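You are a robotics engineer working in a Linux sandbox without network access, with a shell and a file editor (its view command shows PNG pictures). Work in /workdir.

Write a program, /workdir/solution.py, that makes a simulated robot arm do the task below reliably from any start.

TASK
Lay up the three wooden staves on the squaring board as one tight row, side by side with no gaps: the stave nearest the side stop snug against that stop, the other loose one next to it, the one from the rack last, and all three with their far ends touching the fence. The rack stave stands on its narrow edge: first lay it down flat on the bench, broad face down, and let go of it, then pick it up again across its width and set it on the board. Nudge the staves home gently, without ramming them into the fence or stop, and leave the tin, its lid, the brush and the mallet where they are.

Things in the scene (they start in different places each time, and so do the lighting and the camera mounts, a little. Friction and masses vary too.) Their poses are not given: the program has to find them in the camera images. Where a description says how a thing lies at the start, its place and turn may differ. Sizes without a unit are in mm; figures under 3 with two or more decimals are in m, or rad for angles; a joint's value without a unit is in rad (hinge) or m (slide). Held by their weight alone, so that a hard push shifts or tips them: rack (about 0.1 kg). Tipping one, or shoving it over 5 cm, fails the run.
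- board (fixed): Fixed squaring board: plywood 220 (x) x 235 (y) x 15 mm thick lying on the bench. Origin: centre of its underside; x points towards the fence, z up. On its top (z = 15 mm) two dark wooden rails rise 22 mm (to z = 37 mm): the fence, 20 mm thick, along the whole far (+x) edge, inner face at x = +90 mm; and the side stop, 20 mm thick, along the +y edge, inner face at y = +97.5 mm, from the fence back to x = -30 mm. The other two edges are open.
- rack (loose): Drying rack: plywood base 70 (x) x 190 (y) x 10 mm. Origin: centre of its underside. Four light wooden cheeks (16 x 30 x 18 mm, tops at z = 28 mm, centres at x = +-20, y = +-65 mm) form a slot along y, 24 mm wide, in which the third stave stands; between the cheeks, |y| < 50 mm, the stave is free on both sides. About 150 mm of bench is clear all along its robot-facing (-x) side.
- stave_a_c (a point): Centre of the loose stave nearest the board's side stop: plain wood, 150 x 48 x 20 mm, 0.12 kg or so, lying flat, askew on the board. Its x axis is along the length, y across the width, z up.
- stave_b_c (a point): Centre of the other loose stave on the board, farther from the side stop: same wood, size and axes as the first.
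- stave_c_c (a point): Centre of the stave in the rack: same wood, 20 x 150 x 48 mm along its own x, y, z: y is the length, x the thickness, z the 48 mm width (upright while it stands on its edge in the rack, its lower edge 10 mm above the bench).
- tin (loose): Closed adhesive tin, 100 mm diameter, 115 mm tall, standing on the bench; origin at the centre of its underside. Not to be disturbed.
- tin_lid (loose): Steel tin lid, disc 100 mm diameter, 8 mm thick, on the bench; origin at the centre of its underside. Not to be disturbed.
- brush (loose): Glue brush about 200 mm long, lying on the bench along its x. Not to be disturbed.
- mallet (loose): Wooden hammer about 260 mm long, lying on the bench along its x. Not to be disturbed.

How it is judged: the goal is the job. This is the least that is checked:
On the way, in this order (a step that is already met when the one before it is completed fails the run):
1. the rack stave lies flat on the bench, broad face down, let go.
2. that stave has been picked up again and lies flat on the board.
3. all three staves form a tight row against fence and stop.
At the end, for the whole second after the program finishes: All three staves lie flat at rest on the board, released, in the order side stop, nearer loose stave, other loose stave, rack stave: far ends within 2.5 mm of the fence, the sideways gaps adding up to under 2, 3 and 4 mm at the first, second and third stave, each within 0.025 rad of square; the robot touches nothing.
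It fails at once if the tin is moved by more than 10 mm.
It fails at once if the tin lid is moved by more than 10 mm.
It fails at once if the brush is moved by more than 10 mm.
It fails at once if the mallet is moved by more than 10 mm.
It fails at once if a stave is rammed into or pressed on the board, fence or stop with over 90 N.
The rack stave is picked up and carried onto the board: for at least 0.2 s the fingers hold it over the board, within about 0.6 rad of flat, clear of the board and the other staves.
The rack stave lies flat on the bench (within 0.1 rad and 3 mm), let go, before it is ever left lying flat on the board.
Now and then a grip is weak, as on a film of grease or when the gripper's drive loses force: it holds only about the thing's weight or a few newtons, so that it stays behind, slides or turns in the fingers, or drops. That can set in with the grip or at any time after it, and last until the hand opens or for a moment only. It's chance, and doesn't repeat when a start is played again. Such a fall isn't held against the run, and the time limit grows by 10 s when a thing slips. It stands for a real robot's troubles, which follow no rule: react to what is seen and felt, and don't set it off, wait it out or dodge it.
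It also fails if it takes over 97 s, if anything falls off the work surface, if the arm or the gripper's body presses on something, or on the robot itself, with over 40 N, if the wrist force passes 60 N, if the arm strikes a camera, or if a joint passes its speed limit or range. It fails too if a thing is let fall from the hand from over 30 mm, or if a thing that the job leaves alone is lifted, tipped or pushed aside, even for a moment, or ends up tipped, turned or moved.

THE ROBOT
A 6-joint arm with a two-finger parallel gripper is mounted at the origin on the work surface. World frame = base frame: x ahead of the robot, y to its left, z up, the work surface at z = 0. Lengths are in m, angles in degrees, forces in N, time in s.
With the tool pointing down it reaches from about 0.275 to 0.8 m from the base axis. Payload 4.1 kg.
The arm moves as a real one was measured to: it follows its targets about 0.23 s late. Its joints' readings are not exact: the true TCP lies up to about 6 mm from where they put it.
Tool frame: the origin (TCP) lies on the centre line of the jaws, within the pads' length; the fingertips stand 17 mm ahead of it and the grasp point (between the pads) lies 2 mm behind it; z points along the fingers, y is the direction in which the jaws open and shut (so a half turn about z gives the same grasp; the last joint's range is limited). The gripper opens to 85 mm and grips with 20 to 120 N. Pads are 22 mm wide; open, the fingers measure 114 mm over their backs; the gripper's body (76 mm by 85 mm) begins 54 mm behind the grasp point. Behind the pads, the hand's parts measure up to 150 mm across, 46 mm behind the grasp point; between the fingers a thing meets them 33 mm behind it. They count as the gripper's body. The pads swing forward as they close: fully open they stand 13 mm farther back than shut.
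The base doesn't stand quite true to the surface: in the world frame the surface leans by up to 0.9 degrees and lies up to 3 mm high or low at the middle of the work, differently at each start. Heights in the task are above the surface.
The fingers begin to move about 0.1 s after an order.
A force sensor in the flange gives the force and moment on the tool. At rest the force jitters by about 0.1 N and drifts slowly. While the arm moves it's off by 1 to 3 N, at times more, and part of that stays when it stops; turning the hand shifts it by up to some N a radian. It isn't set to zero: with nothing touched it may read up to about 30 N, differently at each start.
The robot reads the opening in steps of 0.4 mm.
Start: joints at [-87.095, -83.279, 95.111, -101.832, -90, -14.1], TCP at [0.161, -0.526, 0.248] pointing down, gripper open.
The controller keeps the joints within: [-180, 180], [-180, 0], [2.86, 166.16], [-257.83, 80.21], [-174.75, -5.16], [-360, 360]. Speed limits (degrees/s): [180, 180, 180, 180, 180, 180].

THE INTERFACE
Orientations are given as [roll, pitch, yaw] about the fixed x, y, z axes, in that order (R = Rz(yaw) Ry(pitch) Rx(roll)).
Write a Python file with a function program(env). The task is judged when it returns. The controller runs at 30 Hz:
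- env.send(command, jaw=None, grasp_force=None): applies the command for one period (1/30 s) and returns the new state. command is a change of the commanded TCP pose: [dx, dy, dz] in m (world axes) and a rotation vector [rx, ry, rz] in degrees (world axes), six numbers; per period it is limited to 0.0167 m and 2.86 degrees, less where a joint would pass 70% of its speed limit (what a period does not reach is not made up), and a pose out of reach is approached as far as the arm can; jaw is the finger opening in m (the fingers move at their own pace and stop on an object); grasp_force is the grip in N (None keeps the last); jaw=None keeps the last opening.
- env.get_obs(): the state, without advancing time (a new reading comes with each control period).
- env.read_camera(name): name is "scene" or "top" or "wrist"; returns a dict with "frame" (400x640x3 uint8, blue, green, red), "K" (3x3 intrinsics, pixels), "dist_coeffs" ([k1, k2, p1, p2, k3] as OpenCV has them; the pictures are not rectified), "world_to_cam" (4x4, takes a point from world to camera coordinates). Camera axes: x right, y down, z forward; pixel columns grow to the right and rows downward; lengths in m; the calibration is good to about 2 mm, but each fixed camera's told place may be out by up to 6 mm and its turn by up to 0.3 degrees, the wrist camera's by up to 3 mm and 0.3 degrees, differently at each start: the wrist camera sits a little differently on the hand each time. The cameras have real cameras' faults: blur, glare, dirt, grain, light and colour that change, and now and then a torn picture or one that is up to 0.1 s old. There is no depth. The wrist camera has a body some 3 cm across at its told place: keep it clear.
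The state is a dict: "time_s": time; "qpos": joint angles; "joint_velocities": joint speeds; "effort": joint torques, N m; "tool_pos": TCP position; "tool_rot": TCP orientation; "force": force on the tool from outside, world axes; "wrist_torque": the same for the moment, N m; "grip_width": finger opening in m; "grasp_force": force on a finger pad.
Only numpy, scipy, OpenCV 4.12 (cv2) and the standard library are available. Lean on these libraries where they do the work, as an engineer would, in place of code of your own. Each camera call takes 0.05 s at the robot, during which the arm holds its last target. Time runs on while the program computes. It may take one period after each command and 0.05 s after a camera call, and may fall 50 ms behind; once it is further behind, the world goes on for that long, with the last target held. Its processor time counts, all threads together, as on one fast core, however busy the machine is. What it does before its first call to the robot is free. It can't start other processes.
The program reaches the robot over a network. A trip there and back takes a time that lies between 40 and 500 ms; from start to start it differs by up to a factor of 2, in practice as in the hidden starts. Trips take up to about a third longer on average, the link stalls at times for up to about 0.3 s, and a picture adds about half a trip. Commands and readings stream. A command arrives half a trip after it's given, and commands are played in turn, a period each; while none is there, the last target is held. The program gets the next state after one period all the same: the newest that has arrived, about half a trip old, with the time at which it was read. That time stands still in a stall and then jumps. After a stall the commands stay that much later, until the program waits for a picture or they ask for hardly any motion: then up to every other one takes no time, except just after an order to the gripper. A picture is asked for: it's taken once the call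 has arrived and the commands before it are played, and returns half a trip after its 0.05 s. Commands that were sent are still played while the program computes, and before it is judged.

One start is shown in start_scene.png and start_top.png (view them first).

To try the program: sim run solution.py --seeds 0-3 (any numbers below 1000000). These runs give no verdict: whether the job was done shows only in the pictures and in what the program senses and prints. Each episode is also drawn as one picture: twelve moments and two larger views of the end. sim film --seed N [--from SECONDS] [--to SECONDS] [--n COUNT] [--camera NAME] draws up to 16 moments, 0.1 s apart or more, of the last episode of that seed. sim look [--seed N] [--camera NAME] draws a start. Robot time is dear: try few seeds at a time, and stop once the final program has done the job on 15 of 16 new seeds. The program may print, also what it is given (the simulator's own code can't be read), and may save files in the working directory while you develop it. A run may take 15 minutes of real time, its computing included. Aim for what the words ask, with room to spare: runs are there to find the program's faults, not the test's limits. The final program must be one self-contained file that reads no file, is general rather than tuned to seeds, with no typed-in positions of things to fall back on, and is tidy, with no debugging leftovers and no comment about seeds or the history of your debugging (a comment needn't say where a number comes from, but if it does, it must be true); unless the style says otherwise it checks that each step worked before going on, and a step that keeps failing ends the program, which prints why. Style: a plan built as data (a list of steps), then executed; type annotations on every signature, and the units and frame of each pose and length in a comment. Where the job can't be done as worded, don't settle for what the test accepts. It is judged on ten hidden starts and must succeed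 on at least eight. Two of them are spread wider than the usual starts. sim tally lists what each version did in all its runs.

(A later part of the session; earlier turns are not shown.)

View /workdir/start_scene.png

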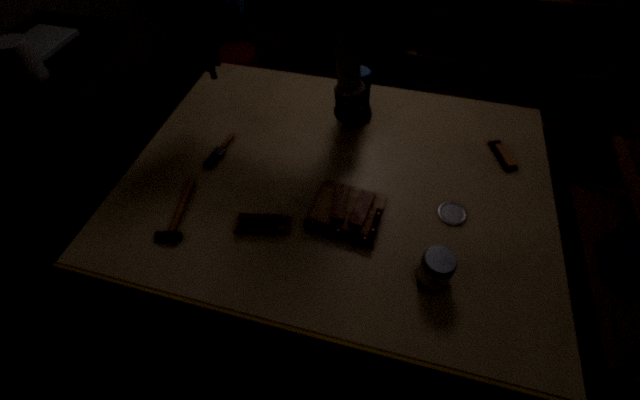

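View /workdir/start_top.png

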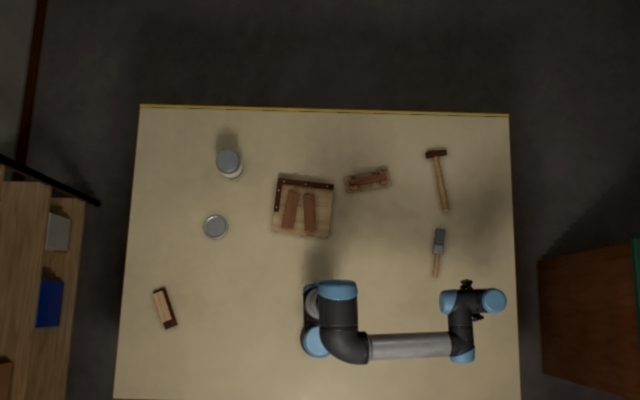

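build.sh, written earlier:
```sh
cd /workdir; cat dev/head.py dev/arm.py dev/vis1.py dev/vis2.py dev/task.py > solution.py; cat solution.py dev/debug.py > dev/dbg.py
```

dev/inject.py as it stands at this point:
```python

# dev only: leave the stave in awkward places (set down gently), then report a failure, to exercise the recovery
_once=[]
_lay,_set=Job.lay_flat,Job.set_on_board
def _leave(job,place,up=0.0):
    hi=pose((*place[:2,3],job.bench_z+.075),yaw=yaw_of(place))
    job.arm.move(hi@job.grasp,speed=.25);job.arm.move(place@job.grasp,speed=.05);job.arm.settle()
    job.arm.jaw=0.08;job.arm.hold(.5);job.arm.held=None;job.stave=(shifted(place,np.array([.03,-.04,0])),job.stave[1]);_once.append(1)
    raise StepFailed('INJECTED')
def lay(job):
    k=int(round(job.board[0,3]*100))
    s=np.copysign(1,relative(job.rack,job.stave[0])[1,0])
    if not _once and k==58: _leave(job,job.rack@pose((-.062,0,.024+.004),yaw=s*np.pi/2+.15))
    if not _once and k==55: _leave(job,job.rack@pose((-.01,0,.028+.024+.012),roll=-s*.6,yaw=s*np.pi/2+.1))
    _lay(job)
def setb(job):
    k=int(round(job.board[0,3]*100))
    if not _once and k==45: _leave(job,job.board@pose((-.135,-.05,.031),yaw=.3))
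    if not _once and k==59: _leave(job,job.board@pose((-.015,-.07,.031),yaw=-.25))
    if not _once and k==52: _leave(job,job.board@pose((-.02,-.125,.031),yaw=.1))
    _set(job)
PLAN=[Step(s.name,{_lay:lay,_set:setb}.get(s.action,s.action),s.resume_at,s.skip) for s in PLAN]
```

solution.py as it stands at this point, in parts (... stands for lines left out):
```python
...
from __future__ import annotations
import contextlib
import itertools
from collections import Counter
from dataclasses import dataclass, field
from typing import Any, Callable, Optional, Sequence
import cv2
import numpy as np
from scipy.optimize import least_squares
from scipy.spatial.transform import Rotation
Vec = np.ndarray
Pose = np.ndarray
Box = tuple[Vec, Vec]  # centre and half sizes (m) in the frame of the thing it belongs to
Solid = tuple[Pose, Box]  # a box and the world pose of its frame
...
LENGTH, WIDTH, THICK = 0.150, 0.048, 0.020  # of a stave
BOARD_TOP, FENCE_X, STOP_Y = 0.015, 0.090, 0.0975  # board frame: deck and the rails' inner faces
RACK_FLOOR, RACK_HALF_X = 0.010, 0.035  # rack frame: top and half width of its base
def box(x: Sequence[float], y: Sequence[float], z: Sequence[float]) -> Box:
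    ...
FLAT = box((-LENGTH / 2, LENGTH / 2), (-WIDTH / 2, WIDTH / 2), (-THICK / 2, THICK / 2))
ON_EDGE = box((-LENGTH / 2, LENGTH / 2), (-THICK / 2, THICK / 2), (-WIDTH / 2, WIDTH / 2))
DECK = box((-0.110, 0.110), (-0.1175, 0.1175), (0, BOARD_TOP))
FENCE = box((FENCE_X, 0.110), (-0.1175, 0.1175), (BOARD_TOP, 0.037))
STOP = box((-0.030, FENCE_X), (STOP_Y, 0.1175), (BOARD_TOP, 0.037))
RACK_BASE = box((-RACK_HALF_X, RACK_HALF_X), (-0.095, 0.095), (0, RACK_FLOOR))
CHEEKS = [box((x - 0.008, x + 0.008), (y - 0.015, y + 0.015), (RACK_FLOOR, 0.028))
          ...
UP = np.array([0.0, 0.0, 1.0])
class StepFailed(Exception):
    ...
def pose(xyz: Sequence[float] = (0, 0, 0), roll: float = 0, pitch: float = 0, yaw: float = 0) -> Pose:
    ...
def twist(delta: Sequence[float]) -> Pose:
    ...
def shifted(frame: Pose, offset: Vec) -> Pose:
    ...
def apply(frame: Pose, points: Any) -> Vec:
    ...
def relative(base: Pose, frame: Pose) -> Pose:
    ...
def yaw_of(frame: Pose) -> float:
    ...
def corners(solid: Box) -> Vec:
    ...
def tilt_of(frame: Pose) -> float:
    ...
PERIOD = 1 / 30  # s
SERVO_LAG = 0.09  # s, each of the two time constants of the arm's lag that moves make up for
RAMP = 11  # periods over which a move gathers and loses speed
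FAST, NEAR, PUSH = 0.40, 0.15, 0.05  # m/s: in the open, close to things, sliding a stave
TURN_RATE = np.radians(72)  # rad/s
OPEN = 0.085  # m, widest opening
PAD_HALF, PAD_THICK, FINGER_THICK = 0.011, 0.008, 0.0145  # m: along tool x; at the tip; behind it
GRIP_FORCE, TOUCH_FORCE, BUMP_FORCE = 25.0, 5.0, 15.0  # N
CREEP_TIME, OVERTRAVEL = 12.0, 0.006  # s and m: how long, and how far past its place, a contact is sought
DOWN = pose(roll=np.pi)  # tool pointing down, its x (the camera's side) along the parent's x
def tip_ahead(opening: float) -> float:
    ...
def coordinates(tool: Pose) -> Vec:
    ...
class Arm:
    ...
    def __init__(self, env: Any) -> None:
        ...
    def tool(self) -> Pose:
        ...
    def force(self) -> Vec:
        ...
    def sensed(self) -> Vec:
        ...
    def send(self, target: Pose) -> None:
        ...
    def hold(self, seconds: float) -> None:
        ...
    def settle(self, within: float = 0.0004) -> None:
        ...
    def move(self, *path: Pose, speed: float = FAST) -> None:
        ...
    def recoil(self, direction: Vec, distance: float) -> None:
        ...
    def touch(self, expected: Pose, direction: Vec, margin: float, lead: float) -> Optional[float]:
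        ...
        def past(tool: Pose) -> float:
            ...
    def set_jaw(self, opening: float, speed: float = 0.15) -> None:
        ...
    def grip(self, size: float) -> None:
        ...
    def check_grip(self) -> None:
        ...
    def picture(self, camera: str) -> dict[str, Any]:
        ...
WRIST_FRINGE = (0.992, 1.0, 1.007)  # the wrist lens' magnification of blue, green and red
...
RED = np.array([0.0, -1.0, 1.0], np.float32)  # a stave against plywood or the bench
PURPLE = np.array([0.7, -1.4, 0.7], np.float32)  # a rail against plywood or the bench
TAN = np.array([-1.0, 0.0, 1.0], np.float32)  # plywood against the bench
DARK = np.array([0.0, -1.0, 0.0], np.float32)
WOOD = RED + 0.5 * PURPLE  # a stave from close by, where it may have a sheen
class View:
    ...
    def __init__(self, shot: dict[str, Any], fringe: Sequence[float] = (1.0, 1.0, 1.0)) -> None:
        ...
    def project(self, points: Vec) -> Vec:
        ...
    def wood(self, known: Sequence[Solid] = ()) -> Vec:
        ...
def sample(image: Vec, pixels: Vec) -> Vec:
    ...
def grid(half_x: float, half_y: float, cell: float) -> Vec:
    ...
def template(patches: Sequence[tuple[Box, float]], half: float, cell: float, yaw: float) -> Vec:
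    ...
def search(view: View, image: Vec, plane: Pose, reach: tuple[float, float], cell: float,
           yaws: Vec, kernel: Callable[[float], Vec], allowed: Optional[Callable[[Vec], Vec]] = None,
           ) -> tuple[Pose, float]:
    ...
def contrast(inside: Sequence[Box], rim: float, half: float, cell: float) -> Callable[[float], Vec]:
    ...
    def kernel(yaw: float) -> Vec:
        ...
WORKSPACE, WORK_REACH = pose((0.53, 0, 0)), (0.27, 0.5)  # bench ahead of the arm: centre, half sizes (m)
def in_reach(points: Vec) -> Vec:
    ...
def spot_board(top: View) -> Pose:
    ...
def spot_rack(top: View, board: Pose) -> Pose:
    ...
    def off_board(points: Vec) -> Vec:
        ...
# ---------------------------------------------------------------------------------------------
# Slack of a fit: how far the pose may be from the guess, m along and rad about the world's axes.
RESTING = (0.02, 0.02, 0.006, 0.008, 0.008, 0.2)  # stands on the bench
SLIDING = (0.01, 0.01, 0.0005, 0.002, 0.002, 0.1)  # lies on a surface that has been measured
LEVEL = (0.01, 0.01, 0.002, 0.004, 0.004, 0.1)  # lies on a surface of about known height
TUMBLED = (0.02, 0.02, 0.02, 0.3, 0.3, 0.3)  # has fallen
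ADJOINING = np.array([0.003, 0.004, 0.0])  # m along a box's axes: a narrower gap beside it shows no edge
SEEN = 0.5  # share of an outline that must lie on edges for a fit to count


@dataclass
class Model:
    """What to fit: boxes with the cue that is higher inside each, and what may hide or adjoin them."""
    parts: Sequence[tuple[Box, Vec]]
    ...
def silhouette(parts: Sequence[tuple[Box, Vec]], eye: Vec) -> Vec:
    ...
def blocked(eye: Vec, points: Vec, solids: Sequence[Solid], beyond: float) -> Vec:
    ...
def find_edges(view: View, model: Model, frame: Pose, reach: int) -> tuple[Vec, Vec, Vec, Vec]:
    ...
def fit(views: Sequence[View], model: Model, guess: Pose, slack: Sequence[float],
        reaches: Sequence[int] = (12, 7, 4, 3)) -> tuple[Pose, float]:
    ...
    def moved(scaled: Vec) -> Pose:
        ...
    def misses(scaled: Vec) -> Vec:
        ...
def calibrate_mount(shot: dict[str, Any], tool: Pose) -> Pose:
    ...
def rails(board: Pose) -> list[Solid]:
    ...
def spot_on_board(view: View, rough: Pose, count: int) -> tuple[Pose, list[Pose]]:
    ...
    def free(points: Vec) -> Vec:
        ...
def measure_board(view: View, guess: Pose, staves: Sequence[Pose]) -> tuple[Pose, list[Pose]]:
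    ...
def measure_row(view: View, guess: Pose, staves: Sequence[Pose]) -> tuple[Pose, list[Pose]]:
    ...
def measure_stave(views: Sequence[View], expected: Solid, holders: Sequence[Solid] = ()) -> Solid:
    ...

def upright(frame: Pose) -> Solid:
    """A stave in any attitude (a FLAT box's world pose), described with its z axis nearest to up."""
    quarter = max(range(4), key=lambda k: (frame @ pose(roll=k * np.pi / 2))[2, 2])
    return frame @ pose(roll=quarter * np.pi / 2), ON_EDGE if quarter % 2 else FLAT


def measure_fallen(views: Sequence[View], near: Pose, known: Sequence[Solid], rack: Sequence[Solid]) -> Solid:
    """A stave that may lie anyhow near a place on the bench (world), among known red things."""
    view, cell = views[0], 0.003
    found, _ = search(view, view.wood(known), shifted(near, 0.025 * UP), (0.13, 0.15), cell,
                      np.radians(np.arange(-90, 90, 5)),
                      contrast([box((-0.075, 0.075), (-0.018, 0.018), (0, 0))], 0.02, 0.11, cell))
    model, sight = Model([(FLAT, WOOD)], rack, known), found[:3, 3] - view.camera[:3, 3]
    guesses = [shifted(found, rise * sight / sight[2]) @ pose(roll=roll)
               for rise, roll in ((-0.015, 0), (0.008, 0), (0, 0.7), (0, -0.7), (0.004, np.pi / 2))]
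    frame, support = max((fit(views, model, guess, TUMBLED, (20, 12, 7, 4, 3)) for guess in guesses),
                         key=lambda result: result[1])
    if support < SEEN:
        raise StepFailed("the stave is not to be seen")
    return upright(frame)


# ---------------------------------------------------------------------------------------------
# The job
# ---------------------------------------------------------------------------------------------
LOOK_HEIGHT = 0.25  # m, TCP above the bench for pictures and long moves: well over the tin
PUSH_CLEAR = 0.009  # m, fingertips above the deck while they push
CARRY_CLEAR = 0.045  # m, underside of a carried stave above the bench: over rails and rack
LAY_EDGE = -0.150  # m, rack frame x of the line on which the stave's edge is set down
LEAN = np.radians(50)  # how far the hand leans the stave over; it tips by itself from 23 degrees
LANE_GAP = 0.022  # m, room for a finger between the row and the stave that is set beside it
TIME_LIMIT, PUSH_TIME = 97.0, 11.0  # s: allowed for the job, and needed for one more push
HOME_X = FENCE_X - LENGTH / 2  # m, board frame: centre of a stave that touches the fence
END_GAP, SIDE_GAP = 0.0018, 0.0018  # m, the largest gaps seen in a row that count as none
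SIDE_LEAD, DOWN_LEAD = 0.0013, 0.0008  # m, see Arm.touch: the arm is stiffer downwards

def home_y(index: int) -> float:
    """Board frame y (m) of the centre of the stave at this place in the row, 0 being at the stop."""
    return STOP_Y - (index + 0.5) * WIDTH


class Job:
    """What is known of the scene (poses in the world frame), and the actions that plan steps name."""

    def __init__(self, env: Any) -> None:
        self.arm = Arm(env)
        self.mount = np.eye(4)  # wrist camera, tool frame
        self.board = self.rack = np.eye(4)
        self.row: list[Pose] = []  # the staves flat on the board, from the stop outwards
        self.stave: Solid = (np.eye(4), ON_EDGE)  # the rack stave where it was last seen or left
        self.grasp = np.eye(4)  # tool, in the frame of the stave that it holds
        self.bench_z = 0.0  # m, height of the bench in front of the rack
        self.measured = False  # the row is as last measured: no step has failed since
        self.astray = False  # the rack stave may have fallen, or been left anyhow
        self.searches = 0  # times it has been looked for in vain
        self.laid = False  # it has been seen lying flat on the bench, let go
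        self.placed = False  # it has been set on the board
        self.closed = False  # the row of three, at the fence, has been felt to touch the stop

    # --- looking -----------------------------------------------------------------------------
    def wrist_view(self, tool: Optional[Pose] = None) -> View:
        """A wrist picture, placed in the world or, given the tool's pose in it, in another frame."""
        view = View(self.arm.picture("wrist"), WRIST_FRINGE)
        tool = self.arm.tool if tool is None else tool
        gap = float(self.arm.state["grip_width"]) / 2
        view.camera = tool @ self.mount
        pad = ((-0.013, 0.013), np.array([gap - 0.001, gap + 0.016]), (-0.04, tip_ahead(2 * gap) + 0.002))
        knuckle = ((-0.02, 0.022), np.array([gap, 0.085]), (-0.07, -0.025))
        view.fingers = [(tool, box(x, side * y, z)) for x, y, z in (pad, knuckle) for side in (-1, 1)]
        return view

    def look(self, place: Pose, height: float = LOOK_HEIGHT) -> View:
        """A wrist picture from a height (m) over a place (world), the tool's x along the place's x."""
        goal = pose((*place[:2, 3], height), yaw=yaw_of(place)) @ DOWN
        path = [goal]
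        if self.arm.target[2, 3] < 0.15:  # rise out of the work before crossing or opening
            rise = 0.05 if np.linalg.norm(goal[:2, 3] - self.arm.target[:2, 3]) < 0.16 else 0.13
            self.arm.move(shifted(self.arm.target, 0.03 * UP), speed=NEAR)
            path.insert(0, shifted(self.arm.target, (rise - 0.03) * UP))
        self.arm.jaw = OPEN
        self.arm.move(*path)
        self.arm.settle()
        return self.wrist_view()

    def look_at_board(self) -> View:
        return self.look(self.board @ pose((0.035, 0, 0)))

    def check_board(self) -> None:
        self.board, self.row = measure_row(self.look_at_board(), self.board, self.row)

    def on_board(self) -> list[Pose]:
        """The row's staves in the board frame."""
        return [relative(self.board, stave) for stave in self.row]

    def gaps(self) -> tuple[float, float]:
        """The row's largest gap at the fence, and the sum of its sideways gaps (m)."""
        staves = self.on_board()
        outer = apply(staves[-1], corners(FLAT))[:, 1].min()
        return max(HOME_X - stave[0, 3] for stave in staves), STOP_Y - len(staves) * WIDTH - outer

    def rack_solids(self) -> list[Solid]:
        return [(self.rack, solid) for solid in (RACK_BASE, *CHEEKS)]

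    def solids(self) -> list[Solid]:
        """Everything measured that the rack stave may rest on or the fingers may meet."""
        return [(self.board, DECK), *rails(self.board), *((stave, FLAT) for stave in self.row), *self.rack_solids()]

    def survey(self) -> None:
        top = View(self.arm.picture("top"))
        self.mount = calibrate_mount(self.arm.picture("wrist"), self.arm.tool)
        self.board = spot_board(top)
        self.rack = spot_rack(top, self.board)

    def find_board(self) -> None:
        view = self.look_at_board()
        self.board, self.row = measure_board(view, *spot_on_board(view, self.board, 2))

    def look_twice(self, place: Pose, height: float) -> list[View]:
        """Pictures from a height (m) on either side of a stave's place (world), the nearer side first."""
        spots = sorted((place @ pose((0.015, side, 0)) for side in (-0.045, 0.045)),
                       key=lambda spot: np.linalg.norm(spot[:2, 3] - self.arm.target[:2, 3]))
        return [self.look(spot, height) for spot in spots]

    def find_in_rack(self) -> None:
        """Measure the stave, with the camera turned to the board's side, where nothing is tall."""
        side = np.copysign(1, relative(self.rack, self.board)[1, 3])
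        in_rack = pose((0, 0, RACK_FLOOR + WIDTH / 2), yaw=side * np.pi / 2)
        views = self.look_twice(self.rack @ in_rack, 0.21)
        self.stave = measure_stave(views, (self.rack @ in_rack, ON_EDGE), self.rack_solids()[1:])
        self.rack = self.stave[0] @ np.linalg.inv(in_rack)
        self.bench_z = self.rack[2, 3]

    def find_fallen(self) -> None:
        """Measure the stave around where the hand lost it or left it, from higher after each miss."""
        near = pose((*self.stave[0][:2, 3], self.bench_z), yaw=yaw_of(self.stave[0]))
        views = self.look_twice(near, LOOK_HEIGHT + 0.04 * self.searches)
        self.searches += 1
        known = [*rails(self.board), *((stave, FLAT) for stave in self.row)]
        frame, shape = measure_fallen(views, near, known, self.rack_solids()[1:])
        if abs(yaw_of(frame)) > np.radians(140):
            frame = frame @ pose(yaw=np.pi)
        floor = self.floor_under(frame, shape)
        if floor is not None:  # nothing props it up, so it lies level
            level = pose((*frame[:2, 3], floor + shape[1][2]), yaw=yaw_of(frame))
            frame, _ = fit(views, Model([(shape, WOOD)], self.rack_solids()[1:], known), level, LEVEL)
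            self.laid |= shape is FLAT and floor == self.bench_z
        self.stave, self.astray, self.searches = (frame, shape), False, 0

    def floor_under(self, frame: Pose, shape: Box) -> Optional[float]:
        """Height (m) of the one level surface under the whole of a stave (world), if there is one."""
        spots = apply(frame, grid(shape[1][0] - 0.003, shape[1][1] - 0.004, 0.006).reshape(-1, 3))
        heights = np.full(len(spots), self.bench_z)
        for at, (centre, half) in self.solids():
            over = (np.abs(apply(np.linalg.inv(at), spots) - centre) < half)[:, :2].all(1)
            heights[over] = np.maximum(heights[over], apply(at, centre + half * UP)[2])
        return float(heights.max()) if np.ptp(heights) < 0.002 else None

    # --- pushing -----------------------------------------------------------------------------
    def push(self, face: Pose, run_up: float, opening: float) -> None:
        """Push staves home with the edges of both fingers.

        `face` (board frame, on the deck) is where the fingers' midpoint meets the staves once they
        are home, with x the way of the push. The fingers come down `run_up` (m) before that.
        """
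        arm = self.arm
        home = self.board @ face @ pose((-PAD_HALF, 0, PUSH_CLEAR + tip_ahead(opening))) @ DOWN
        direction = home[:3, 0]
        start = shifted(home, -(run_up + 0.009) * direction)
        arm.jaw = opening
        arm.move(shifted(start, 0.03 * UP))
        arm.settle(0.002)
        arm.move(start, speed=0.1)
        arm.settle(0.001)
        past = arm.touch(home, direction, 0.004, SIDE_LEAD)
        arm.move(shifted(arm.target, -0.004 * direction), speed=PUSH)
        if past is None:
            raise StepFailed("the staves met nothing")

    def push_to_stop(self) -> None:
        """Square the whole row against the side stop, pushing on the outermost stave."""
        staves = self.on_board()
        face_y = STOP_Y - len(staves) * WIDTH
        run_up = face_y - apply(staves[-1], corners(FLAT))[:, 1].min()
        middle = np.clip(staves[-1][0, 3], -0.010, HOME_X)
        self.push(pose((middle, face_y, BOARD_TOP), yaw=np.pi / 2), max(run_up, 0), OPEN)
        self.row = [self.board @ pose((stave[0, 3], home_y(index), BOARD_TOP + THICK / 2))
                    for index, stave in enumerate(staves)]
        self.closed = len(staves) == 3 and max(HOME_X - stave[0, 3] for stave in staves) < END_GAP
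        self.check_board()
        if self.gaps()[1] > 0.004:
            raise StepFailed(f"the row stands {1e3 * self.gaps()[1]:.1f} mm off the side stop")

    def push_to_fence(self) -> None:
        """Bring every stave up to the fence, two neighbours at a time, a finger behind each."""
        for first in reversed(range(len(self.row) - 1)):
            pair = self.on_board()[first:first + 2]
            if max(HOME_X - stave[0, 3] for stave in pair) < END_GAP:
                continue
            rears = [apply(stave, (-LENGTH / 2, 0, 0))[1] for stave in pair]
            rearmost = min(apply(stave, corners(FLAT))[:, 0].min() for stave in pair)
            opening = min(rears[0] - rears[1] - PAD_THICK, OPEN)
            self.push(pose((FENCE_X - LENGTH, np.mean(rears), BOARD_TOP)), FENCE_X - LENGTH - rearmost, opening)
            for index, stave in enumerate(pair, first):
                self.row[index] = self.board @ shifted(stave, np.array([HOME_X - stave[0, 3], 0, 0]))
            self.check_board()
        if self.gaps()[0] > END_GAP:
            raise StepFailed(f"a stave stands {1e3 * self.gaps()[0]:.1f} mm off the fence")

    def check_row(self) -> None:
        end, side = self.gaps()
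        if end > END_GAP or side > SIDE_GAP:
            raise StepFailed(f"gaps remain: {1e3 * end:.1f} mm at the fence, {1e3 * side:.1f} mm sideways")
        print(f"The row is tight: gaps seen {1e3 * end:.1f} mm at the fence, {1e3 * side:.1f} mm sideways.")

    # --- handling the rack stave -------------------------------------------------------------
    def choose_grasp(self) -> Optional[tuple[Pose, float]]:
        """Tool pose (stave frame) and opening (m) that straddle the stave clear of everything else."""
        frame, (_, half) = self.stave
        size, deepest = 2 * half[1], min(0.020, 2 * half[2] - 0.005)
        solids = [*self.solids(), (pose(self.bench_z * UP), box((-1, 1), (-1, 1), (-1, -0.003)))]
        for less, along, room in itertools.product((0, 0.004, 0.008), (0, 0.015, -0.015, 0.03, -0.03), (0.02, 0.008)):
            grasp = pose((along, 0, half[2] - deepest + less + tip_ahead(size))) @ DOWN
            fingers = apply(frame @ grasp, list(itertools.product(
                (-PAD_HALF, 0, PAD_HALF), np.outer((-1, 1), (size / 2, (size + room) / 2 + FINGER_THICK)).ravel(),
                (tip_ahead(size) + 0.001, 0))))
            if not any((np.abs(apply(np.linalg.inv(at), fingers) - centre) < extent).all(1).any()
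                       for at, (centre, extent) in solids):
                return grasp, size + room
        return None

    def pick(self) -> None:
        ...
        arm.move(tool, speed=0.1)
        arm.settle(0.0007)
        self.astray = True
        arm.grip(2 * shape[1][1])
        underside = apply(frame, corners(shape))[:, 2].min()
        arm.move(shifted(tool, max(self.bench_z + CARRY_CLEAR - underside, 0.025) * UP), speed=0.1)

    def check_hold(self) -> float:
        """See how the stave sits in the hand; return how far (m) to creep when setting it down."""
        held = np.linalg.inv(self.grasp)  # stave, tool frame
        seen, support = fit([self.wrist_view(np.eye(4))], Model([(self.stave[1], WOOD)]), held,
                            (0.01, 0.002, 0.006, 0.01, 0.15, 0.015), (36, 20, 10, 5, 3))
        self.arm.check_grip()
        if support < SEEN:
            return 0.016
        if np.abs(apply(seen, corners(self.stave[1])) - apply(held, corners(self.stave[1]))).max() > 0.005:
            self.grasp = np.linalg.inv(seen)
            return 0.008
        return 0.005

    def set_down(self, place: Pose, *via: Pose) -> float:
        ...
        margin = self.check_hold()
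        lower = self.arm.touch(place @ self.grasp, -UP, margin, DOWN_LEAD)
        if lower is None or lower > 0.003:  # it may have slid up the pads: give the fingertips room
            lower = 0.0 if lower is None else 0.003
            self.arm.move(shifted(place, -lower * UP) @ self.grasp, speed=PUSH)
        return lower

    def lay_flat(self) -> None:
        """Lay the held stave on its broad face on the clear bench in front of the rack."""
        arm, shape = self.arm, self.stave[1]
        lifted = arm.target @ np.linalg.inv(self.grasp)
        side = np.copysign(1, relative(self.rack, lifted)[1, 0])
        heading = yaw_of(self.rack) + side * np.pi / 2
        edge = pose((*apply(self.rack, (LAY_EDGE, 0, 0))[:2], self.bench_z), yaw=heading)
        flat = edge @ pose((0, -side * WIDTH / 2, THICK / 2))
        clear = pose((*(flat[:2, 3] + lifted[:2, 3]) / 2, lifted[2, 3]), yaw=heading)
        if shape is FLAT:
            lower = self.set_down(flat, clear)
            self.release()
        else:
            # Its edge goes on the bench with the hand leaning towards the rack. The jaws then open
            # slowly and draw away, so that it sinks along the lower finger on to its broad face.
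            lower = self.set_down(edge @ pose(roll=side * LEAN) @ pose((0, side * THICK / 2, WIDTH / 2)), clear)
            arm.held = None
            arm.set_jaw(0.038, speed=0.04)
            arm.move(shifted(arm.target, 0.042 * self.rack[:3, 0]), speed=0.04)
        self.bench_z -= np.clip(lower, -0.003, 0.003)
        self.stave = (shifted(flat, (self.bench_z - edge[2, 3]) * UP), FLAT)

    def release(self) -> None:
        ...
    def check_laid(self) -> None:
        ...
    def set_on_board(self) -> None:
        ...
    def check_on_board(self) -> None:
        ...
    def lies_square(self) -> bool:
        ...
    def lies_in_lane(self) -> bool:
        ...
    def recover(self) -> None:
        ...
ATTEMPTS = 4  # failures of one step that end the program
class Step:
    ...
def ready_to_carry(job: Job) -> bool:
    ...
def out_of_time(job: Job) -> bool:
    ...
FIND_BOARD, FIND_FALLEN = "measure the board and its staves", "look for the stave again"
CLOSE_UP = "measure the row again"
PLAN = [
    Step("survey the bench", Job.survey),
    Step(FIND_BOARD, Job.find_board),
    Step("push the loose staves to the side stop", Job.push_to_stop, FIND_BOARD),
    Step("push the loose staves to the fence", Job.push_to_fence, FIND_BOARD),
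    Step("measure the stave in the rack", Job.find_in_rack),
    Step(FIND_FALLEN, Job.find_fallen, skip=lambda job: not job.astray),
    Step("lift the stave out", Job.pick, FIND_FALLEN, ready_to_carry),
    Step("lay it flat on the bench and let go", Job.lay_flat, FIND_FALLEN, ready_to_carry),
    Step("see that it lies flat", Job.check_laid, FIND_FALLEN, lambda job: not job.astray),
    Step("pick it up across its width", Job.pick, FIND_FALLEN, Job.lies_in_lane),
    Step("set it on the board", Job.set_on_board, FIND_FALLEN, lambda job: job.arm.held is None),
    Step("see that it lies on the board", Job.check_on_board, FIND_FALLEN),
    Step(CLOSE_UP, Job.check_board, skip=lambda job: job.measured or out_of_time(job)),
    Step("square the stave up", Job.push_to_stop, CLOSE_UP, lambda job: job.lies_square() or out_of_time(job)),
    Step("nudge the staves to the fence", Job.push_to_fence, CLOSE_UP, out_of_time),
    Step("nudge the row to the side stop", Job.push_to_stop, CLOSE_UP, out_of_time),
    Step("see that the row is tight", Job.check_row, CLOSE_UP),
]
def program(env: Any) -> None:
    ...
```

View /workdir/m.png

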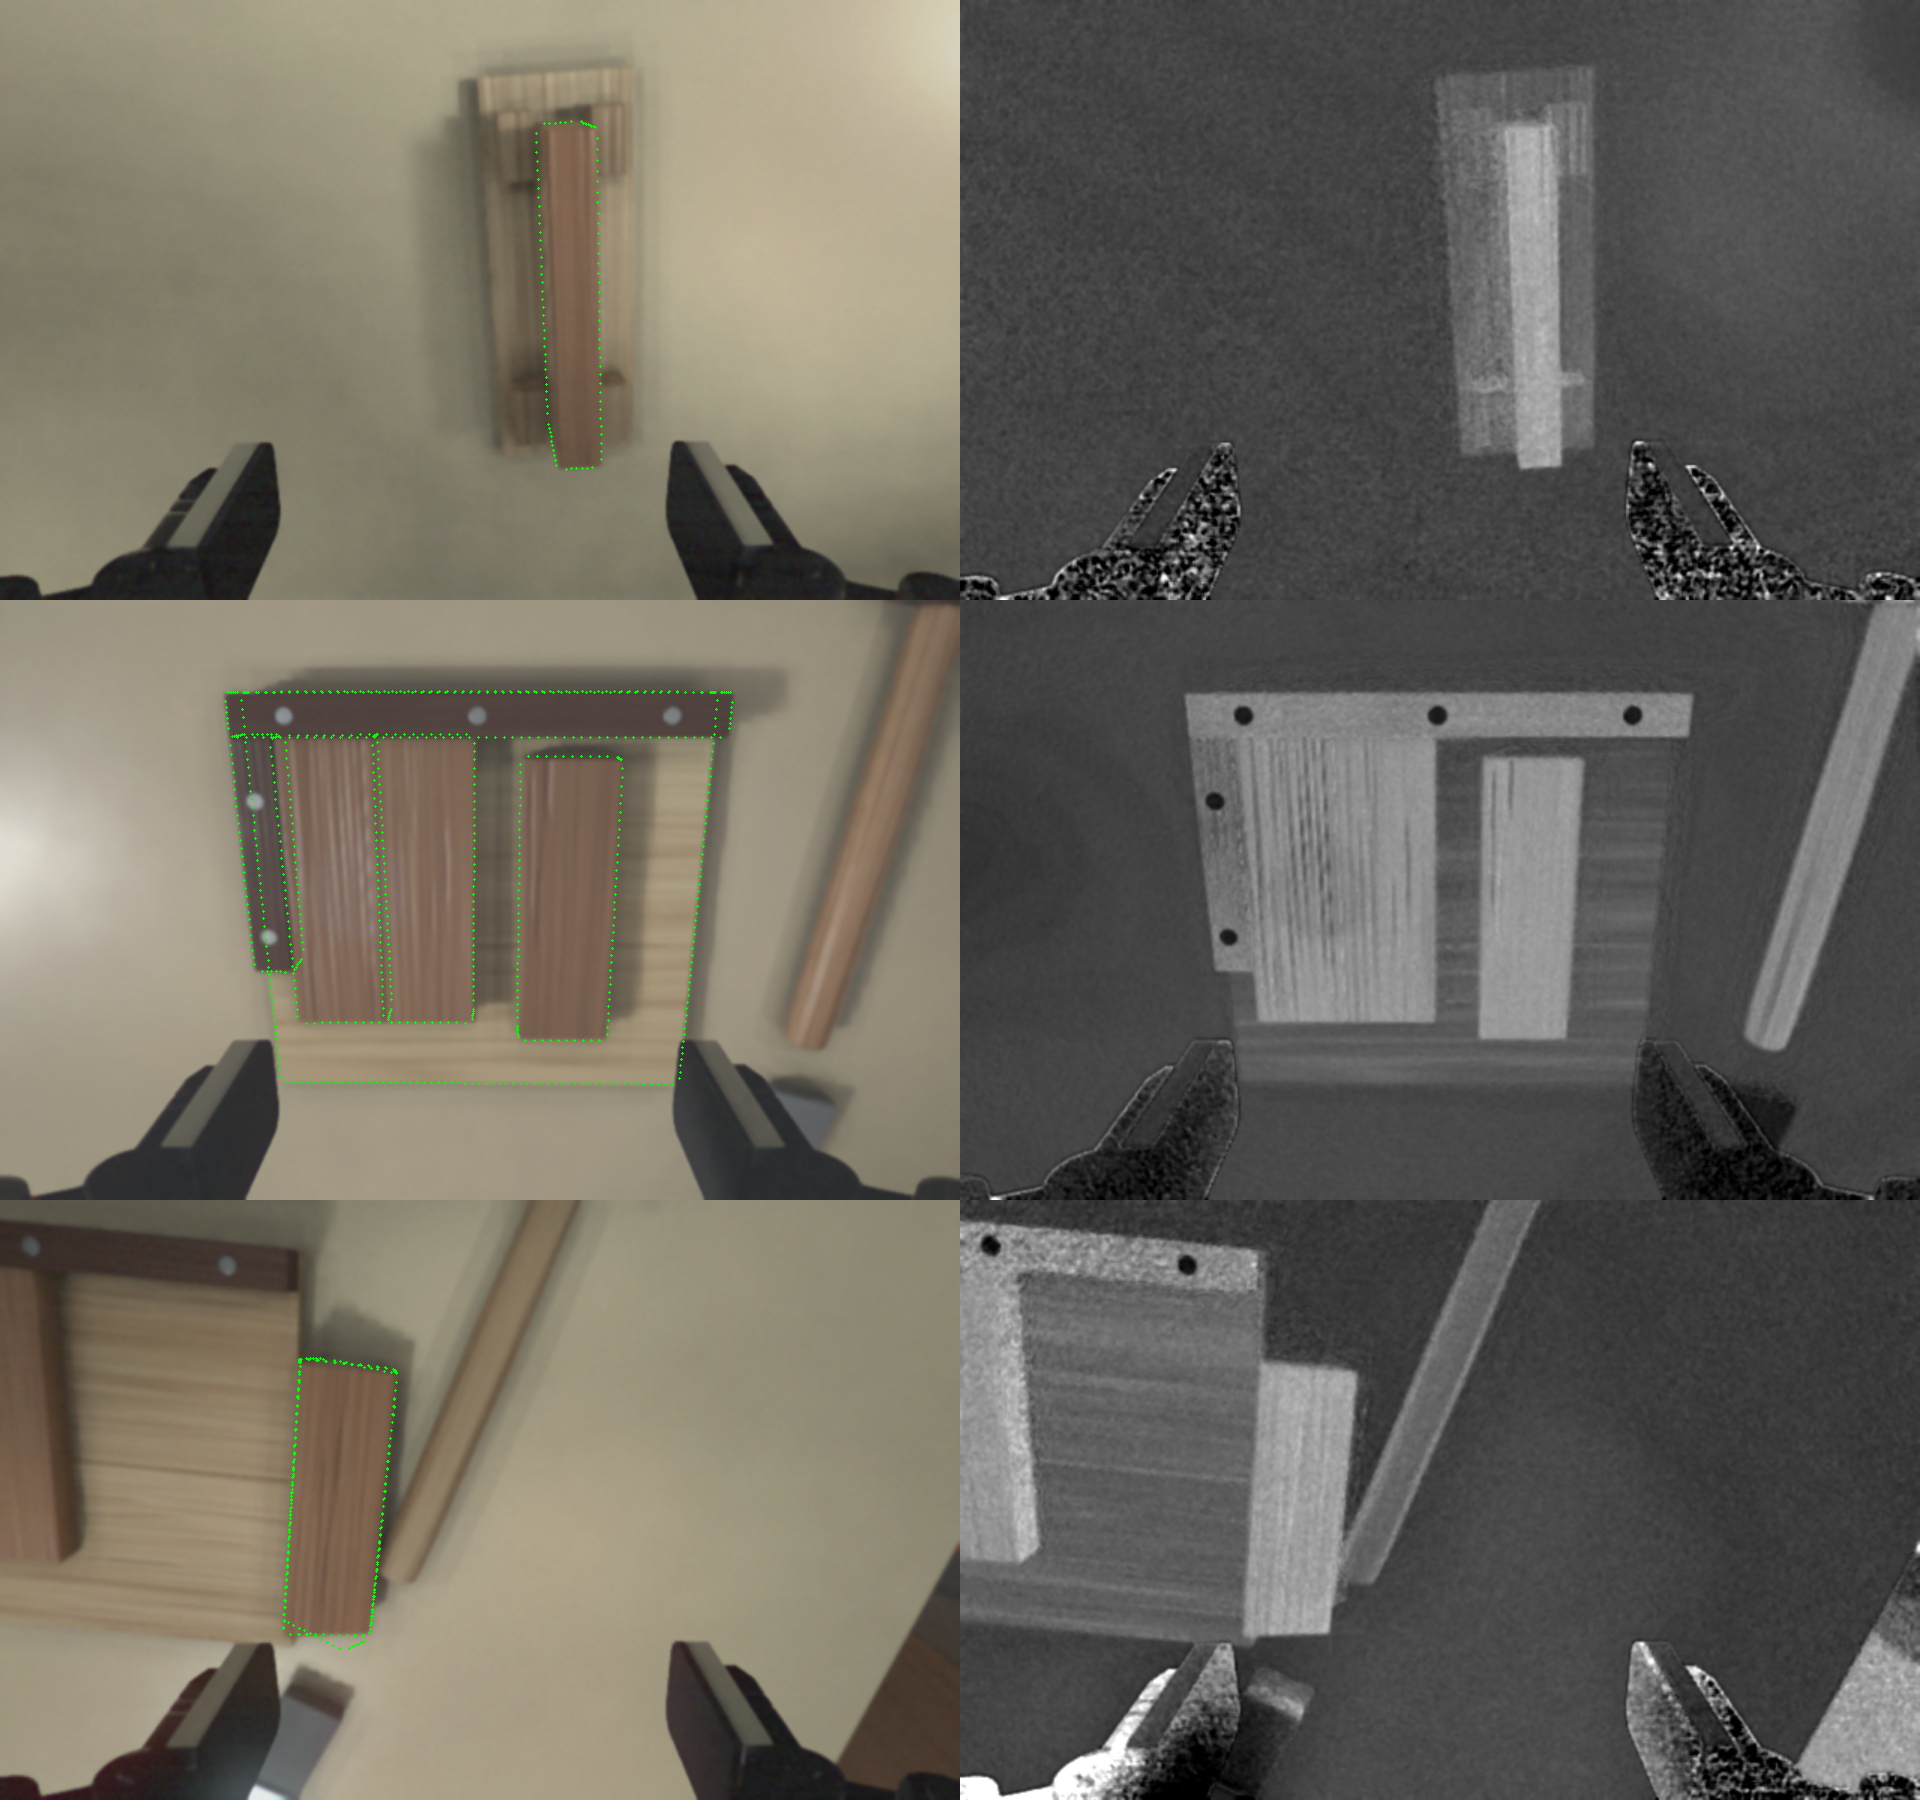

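```bash
cd /workdir; python3 - <<'E'
exec(open('dev/ed.py').read())
rep(V,("SEEN = 0.5","SEEN = 0.4"),
("rack: Sequence[Solid]) -> Solid:\n    \"\"\"A stave that may lie anyhow near a place on the bench (world), among known red things.\"\"\"",
 "cheeks: Sequence[Solid],\n                   ) -> tuple[Solid, float]:\n    \"\"\"A stave lying anyhow near a place (world) among known red things, and the share of it seen.\"\"\""),
("Model([(FLAT, WOOD)], rack, known)","Model([(FLAT, WOOD)], cheeks, known)"),
("    return upright(frame)\n","    return upright(frame), support\n"))
rep(T,("CARRY_CLEAR = 0.045","CARRY_CLEAR = 0.050"),
("LAY_EDGE = -0.150  # m, rack frame x of the line on which the stave's edge is set down\n",""),
("np.radians(50)","np.radians(45)"),
("frame, shape = measure_fallen(views, near, known, self.rack_solids()[1:])","cheeks = self.rack_solids()[1:]\n        (frame, shape), support = measure_fallen(views, near, known, cheeks)"),
('''            frame, _ = fit(views, Model([(shape, WOOD)], self.rack_solids()[1:], known), level, LEVEL)
            self.laid |= shape is FLAT and floor == self.bench_z
''','''            level, level_support = fit(views, Model([(shape, WOOD)], cheeks, known), level, LEVEL)
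            if level_support > 0.75 * support:
                frame = level
                self.laid |= shape is FLAT and floor == self.bench_z
'''),
("# nothing props it up, so it lies level","# nothing known props it up, so it should lie level"),
('''        edge = pose((*apply(self.rack, (LAY_EDGE, 0, 0))[:2], self.bench_z), yaw=heading)''','''        edge = pose((*self.choose_lay_line()[:2], self.bench_z), yaw=heading)'''),
("arm.set_jaw(0.038, speed=0.04)","arm.set_jaw(0.041, speed=0.04)"),
("0.042 * self.rack[:3, 0]","0.038 * self.rack[:3, 0]"),
('''    def lay_flat(''','''    def choose_lay_line(self) -> Vec:
        """Middle (m, world) of the line along the rack for the stave's edge, clear of the board."""
        def clearance(spot: tuple[float, float]) -> float:
            swept = grid(0.032, LENGTH / 2, 0.004).reshape(-1, 3) + (spot[0] + 0.017, spot[1], 0)
            outside = np.abs(apply(relative(self.board, self.rack), swept)[:, :2]) - DECK[1][:2]
            return min(float(outside.max(1).min()), 0.015)

        # Rack frame (m): as near as leaves the hand room to draw away, and with it between the cheeks.
        spots = itertools.product((-0.130, -0.123), (0, 0.013, -0.013, 0.026, -0.026))
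        return apply(self.rack, (*max(spots, key=clearance), 0))

    def lay_flat('''))
between(T,"    def choose_grasp","    def check_hold",'''    def grasp_at(self, along: float, less: float) -> Pose:
        """Tool pose (stave frame) `along` (m) from the middle, `less` (m) short of the deepest grip."""
        half = self.stave[1][1]
        depth = min(0.020, 2 * half[2] - 0.005) - less
        return pose((along, 0, half[2] - depth + tip_ahead(2 * half[1]))) @ DOWN

    def choose_grasp(self) -> Optional[tuple[Pose, float]]:
        """Tool pose (stave frame) and opening (m) that straddle the stave clear of everything else."""
        size = 2 * self.stave[1][1][1]
        solids = [*self.solids(), (pose(self.bench_z * UP), box((-1, 1), (-1, 1), (-1, -0.003)))]
        for less, along, room in itertools.product((0, 0.004, 0.008), (0, 0.02, -0.02), (0.02, 0.008)):
            grasp, reach = self.grasp_at(along, less), (size + room) / 2 + FINGER_THICK
            fingers = apply(self.stave[0] @ grasp, list(itertools.product(
                (-PAD_HALF, 0, PAD_HALF), (-reach, -size / 2, size / 2, reach), (0, tip_ahead(size) + 0.001))))
            if not any((np.abs(apply(np.linalg.inv(at), fingers) - centre) < half).all(1).any()
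                       for at, (centre, half) in solids):
                return grasp, size + room
        return None

    def pick(self) -> None:
        """Grip the stave by its upright sides, and lift it until it clears the rack and the rails."""
        arm, (frame, shape) = self.arm, self.stave
        size, choice = 2 * shape[1][1], self.choose_grasp()
        self.grasp, arm.jaw = choice or (self.grasp_at(0, 0), size + 0.008)
        tool = frame @ self.grasp
        arm.move(tool @ pose((0, 0, -0.035)))
        arm.settle(0.002)
        self.astray = True
        if choice:
            arm.move(tool, speed=0.1)
        else:  # something lies close beside it: feel down to that, and take what grip is left
            arm.touch(tool @ pose((0, 0, -OVERTRAVEL)), tool[:3, 2], 0.014, DOWN_LEAD)
            tool = arm.target @ pose((0, 0, -0.0015))
            arm.move(tool, speed=PUSH)
            self.grasp = relative(frame, tool)
        arm.settle(0.0007)
        arm.grip(size)
        underside = apply(frame, corners(shape))[:, 2].min()
        arm.move(shifted(tool, max(self.bench_z + CARRY_CLEAR - underside, 0.025) * UP), speed=0.1)

''')
rep('dev/inject.py',("if not _once and k==45","if not _once and k==0"))
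E
sh dev/build.sh;cat solution.py dev/inject.py dev/debug.py > dev/inj.py; rm data/run*; sim run dev/inj.py --seeds 11,35 | grep -v drawn | cut -c1-150;  sim run dev/dbg.py --seeds 7,29,59,78 | grep -v drawn | cut -c1-150
```

```text
seed 11: ran (69.58 s, 1.26 s of it while the program computed)
  peaks (forces smoothed over 0.04 s; joint_speed as a share of its limit): {'wrist_N': 17.81, 'joint_speed': 0.48}
  printed:
    0.3 survey the bench [1.0] 
    3.0 measure the board and its  [0.91, 0.98, 0.6] [448.0, 96.2, -1.2, -0.2, -0.4, -11.7] [[-11.8, 51.4, 2.8], [-11.1, -47.8, -13.7]]
        touch 1.7 (margin 4) 4.7s
    13.8 push the loose staves to t [0.87, 1.0, 1.0] [32.5 -0.2] z-1.9 [[-11.5, 73.3, -0.4], [-17.5, 25.8, 0.1]]
        touch 0.3 (margin 4) 3.2s
    21.5 push the loose staves to t [0.94, 1.0, 1.0] [-0.1  0.1] z-1.5 [[15.1, 73.5, -0.3], [15.1, 25.6, -0.2]]
    24.6 measure the stave in the r [0.82] [663.3, -128.7, 35.5, -0.4, 0.1, 79.9] edge bench 1.5
    27.7 lift the stave out [] 
        inhand [0.6, -0.1, -3.1, 0.0, 0.5, 0.0]
        touch 1.5 (margin 5) 4.1s
    35.4 lay it flat on the bench a [0.97] 
    38.6 see that it lies flat [0.83] [560.2, -137.6, 10.7, -0.1, -0.1, 80.1] flat bench 0.7
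    42.0 pick it up across its widt [] 
        inhand [1.5, 0.2, -0.7, -0.0, 0.3, -0.0]
        touch 3.0 (margin 5) 5.2s
    49.9 set it on the board [1.0] 
    51.8 see that it lies on the bo [0.91, 1.0, 1.0, 1.0] [ 8.8 24. ] z-1.8 [[15.7, 73.7, -0.3], [15.8, 25.5, -0.3], [6.2, -46.3, -0.1]]
        touch 0.8 (margin 4) 2.8s
    59.1 nudge the staves to the fe [0.94, 1.0, 1.0, 1.0] [-0.2 23.9] z-1.6 [[15.4, 73.5, -0.2], [15.5, 25.5, 0.0], [15.2, -46.2, 0.2]]
        touch 1.2 (margin 4) 3.2s
    68.1 nudge the row to the side  [0.94, 1.0, 1.0, 1.0] [-0.5  0.6] z-1.9 [[15.7, 73.5, -0.4], [15.8, 25.5, -0.4], [15.5, -22.8, -0.2]]
    The row is tight: gaps seen -0.5 mm at the fence, 0.6 mm sideways.
    68.1 see that the row is tight [] 
    /workdir/data/run_0.45_0.10.pkl
seed 35: stopped at 56.46 s: the force at the wrist passed 60 N (56.46 s, 1.8 s of it while the program computed)
  peaks (forces smoothed over 0.04 s; joint_speed as a share of its limit): {'wrist_N': 63.68, 'joint_speed': 0.56}
  printed:
    0.2 survey the bench [1.0] 
    2.4 measure the board and its  [0.98, 0.78, 0.89] [524.7, -310.0, 2.4, -0.1, -0.0, 11.6] [[-9.8, 56.1, 7.6], [-12.9, -78.2, -2.4]]
        touch 0.5 (margin 4) 4.8s
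    13.1 push the loose staves to t [0.98, 0.56, 0.78] [31.9  0. ] z1.6 [[-9.2, 73.6, -0.9], [-16.9, 25.6, 0.1]]
        touch 0.5 (margin 4) 3.1s
    20.6 push the loose staves to t [0.98, 0.81, 1.0] [0.3 0.2] z1.9 [[14.7, 73.1, -1.1], [15.0, 25.6, -0.2]]
    23.8 measure the stave in the r [0.62] [589.8, 87.8, 37.1, 0.2, 0.0, -82.3] edge bench 3.1
    26.9 lift the stave out [] 
        inhand [-0.4, 0.3, -2.6, -0.0, -0.3, 0.0]
        touch 0.9 (margin 5) 3.8s
    34.2 lay it flat on the bench a [1.0] 
    37.2 see that it lies flat [0.64] [483.9, 72.8, 13.5, 0.0, -0.0, -82.5] flat bench 3.5
    40.0 pick it up across its widt [] 
    40.0 s: could not pick it up across its width: the stave slipped out of the fingers.
    43.5 look for the stave again [0.81, 0.81, 0.69, 0.69, 0.45, 0.83] [483.3, 72.6, 13.3, 0.0, -0.0, -82.6] flat bench 3.5
    47.2 pick it up across its widt [] 
    51.6 set it on the board [] 
    51.6 s: could not set it on the board: INJECTED.
    54.5 look for the stave again [0.85, 0.85, 0.85, 0.72, 0.28, 0.59] [532.1, -451.2, 17.9, 13.8, 0.0, 9.2] flat bench 3.5
    56.4 pick it up across its widt [] 
    /workdir/data/run_0.52_-0.31.pkl
2 run
seed 7: ran (76.12 s, 1.93 s of it while the program computed)
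  peaks (forces smoothed over 0.04 s; joint_speed as a share of its limit): {'wrist_N': 16.36, 'joint_speed': 0.43}
  printed:
    0.4 survey the bench [1.0] 
    3.0 measure the board and its  [0.96, 0.92, 0.98] [581.1, -181.6, 2.8, 0.0, -0.5, -6.6] [[-14.3, 50.7, -3.9], [-23.5, -30.7, 2.4]]
        touch 0.8 (margin 4) 4.1s
    13.4 push the loose staves to t [0.92, 0.76, 0.94] [38.  -0.2] z2.8 [[-14.7, 73.6, -0.0], [-23.0, 25.7, 0.0]]
        touch 1.3 (margin 4) 3.6s
    21.6 push the loose staves to t [0.93, 0.69, 0.93] [2.5 0. ] z2.8 [[12.5, 72.5, -1.2], [13.1, 25.7, -0.2]]
    21.6 s: could not push the loose staves to the fence: a stave stands 2.5 mm off the fence.
    22.7 measure the board and its  [0.95, 0.65, 1.0] [580.9, -181.9, 2.8, 0.2, -0.8, -6.6] [[12.1, 70.2, -3.5], [13.1, 25.7, -0.0]]
        touch 1.1 (margin 4) 2.8s
    31.6 push the loose staves to t [0.96, 0.69, 1.0] [ 2.7 -0.3] z2.8 [[12.3, 72.5, -1.3], [13.1, 25.9, -0.0]]
        touch 1.3 (margin 4) 2.9s
    39.0 push the loose staves to t [0.95, 1.0, 0.91] [ 3.4 -0.2] z2.9 [[11.6, 71.4, -2.2], [13.3, 25.8, 0.1]]
    39.0 s: could not push the loose staves to the fence: a stave stands 3.4 mm off the fence.
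    40.1 measure the board and its  [0.91, 0.71, 0.93] [580.9, -181.9, 2.8, 0.2, -0.7, -6.6] [[11.9, 70.2, -3.5], [13.0, 25.9, -0.0]]
        touch 1.1 (margin 4) 2.8s
    49.2 push the loose staves to t [0.93, 0.69, 0.89] [ 3.2 -0.4] z2.8 [[11.8, 72.0, -1.7], [13.2, 25.9, -0.0]]
        touch 1.4 (margin 4) 2.9s
    56.7 push the loose staves to t [0.97, 0.94, 0.91] [ 3.2 -0.3] z2.8 [[11.8, 71.0, -2.8], [13.1, 25.9, 0.1]]
    56.7 s: could not push the loose staves to the fence: a stave stands 3.2 mm off the fence.
    57.8 measure the board and its  [0.95, 0.65, 1.0] [580.8, -181.9, 2.8, 0.2, -0.8, -6.6] [[11.7, 70.1, -3.4], [13.1, 25.9, 0.0]]
        touch 1.1 (margin 4) 2.8s
    66.8 push the loose staves to t [0.96, 0.88, 0.86] [ 3.9 -0.3] z2.8 [[11.1, 72.7, -1.1], [13.0, 25.9, -0.1]]
        touch 1.3 (margin 4) 2.9s
    74.3 push the loose staves to t [0.99, 0.62, 0.95] [ 2.2 -0.4] z2.9 [[12.8, 71.8, -1.9], [13.1, 25.9, 0.0]]
    74.3 s: could not push the loose staves to the fence: a stave stands 2.2 mm off the fence.
    Giving up after 4 attempts.
    /workdir/data/run_0.58_-0.18.pkl
seed 29: ran (65.43 s, 1.24 s of it while the program computed)
  peaks (forces smoothed over 0.04 s; joint_speed as a share of its limit): {'wrist_N': 14.59, 'joint_speed': 0.52}
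  printed:
    0.3 survey the bench [1.0] 
    3.2 measure the board and its  [0.81, 0.75, 0.99] [640.6, 103.2, 2.9, -0.3, -0.4, -5.6] [[-17.4, 55.9, 8.0], [-8.0, -39.8, 14.2]]
        touch 0.8 (margin 4) 4.4s
    13.5 push the loose staves to t [0.77, 0.97, 1.0] [32.1 -0.7] z3.0 [[-17.1, 73.6, 0.0], [-1.5, 26.4, -0.1]]
        touch -0.1 (margin 4) 3.0s
    20.7 push the loose staves to t [0.85, 1.0, 1.0] [-0.2 -0.7] z2.9 [[15.3, 73.8, -0.1], [15.2, 26.3, -0.1]]
    24.2 measure the stave in the r [0.88] [653.9, -223.3, 41.3, -0.1, 0.1, 97.7] edge bench 7.3
    27.4 lift the stave out [] 
        inhand [1.2, -0.1, -0.5, 0.0, 1.1, 0.0]
        touch 0.2 (margin 5) 3.5s
    34.3 lay it flat on the bench a [1.0] 
    37.5 see that it lies flat [0.92] [546.3, -238.2, 17.1, -0.0, 0.2, 98.5] flat bench 7.1
    40.8 pick it up across its widt [] 
        inhand [1.5, 0.2, 1.0, 0.0, 1.2, 0.0]
        touch -0.4 (margin 5) 3.4s
    46.6 set it on the board [0.96] 
    48.6 see that it lies on the bo [0.85, 1.0, 1.0, 1.0] [ 8.7 22.8] z3.1 [[15.2, 73.2, -0.4], [15.3, 26.1, -0.2], [6.3, -45.1, 0.2]]
        touch -0.2 (margin 4) 2.4s
    55.3 nudge the staves to the fe [0.83, 1.0, 1.0, 1.0] [-0.2 22.6] z3.0 [[15.2, 73.7, -0.3], [15.3, 26.0, -0.1], [15.2, -45.0, 0.0]]
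        touch 0.3 (margin 4) 2.8s
    64.0 nudge the row to the side  [0.86, 1.0, 1.0, 1.0] [-0.  -0.1] z3.1 [[15.2, 73.5, 0.0], [15.2, 25.5, -0.3], [15.0, -22.3, 0.1]]
    The row is tight: gaps seen -0.0 mm at the fence, -0.1 mm sideways.
    64.0 see that the row is tight [] 
    /workdir/data/run_0.64_0.10.pkl
seed 59: ran (65.78 s, 1.23 s of it while the program computed)
  peaks (forces smoothed over 0.04 s; joint_speed as a share of its limit): {'wrist_N': 14.48, 'joint_speed': 0.47}
  printed:
    0.2 survey the bench [0.98] 
    2.4 measure the board and its  [0.98, 0.85, 1.0] [550.1, -315.8, 8.6, -0.3, -0.3, -3.0] [[-7.0, 52.6, -5.9], [-13.7, -34.2, -4.9]]
        touch 0.8 (margin 4) 4.1s
    12.4 push the loose staves to t [0.95, 0.94, 0.98] [30.7 -1.1] z8.6 [[-7.5, 73.7, -0.2], [-15.7, 26.7, -0.1]]
        touch 0.9 (margin 4) 3.2s
    19.8 push the loose staves to t [0.98, 1.0, 1.0] [ 0.1 -0.7] z8.6 [[14.9, 73.5, -0.4], [15.1, 26.3, -0.1]]
    22.9 measure the stave in the r [0.87] [617.2, 248.0, 36.0, 0.1, -0.0, -62.3] edge bench 2.0
    26.0 lift the stave out [] 
        inhand [-0.7, 0.2, -0.8, -0.0, -0.9, -0.1]
        touch 0.6 (margin 5) 3.6s
    33.1 lay it flat on the bench a [0.97] 
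    36.2 see that it lies flat [0.73] [522.3, 197.7, 11.2, -0.0, -0.1, -61.5] flat bench 1.2
    39.6 pick it up across its widt [] 
        inhand [-0.5, 0.2, 0.1, -0.0, -1.3, -0.1]
        touch 0.0 (margin 5) 3.4s
    46.9 set it on the board [1.0] 
    48.7 see that it lies on the bo [0.94, 1.0, 1.0, 0.93] [12.6 22.8] z8.6 [[14.9, 73.4, -0.4], [15.1, 26.2, -0.1], [2.4, -45.0, -0.3]]
        touch 0.5 (margin 4) 2.6s
    55.6 nudge the staves to the fe [0.97, 1.0, 1.0, 1.0] [ 0.2 22.4] z8.5 [[14.8, 73.3, -0.5], [15.2, 26.1, -0.0], [14.9, -44.9, -0.0]]
        touch 0.3 (margin 4) 2.8s
    64.3 nudge the row to the side  [0.98, 1.0, 1.0, 1.0] [ 0.3 -0.1] z8.5 [[14.9, 73.9, 0.1], [14.9, 25.5, 0.3], [14.7, -22.4, -0.0]]
    The row is tight: gaps seen 0.3 mm at the fence, -0.1 mm sideways.
    64.3 see that the row is tight [] 
    /workdir/data/run_0.55_-0.32.pkl
seed 78: ran (69.14 s, 1.23 s of it while the program computed)
  peaks (forces smoothed over 0.04 s; joint_speed as a share of its limit): {'wrist_N': 15.97, 'joint_speed': 0.59}
  printed:
    0.3 survey the bench [1.0] 
    2.4 measure the board and its  [0.98, 0.56, 0.98] [462.2, -219.4, -0.4, 0.1, -0.2, 8.9] [[-11.6, 56.7, 3.7], [-7.8, -54.9, -3.7]]
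        touch 0.5 (margin 4) 4.4s
    12.8 push the loose staves to t [0.96, 0.83, 0.91] [26.1 -0.5] z-0.3 [[-11.1, 73.8, 0.1], [-11.0, 26.0, 0.0]]
        touch 0.6 (margin 4) 3.0s
    20.2 push the loose staves to t [0.98, 1.0, 1.0] [-0.  -0.3] z-0.3 [[15.2, 73.8, -0.1], [15.0, 26.0, -0.1]]
    24.7 measure the stave in the r [0.92] [668.1, 220.5, 41.1, 0.3, 0.0, -73.8] edge bench 7.1
    28.0 lift the stave out [] 
        inhand [-3.2, 0.1, -2.4, -0.0, 1.1, 0.0]
        touch 2.1 (margin 5) 4.2s
    35.8 lay it flat on the bench a [0.94] 
    39.1 see that it lies flat [0.83] [564.5, 191.2, 14.8, 0.0, -0.1, -73.9] flat bench 4.8
    42.5 pick it up across its widt [] 
        inhand [-0.2, 0.3, 0.7, -0.0, 1.4, -0.0]
        touch 0.0 (margin 5) 3.5s
    49.9 set it on the board [1.0] 
    51.8 see that it lies on the bo [0.99, 1.0, 1.0, 0.84] [10.6 23.2] z-0.1 [[15.1, 73.8, -0.0], [15.0, 26.1, -0.1], [4.4, -45.3, 0.4]]
        touch 0.3 (margin 4) 2.5s
    58.6 nudge the staves to the fe [0.99, 1.0, 1.0, 0.8] [ 0. 23.] z-0.1 [[15.1, 73.8, -0.0], [15.0, 26.1, -0.1], [15.1, -45.0, 0.4]]
        touch 0.6 (margin 4) 3.1s
    67.7 nudge the row to the side  [0.99, 1.0, 1.0, 1.0] [-0.  -0.3] z-0.4 [[15.2, 73.9, -0.1], [15.0, 25.5, -0.0], [15.0, -22.2, 0.0]]
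    The row is tight: gaps seen -0.0 mm at the fence, -0.3 mm sideways.
    67.7 see that the row is tight [] 
    /workdir/data/run_0.46_-0.22.pkl
4 run
```

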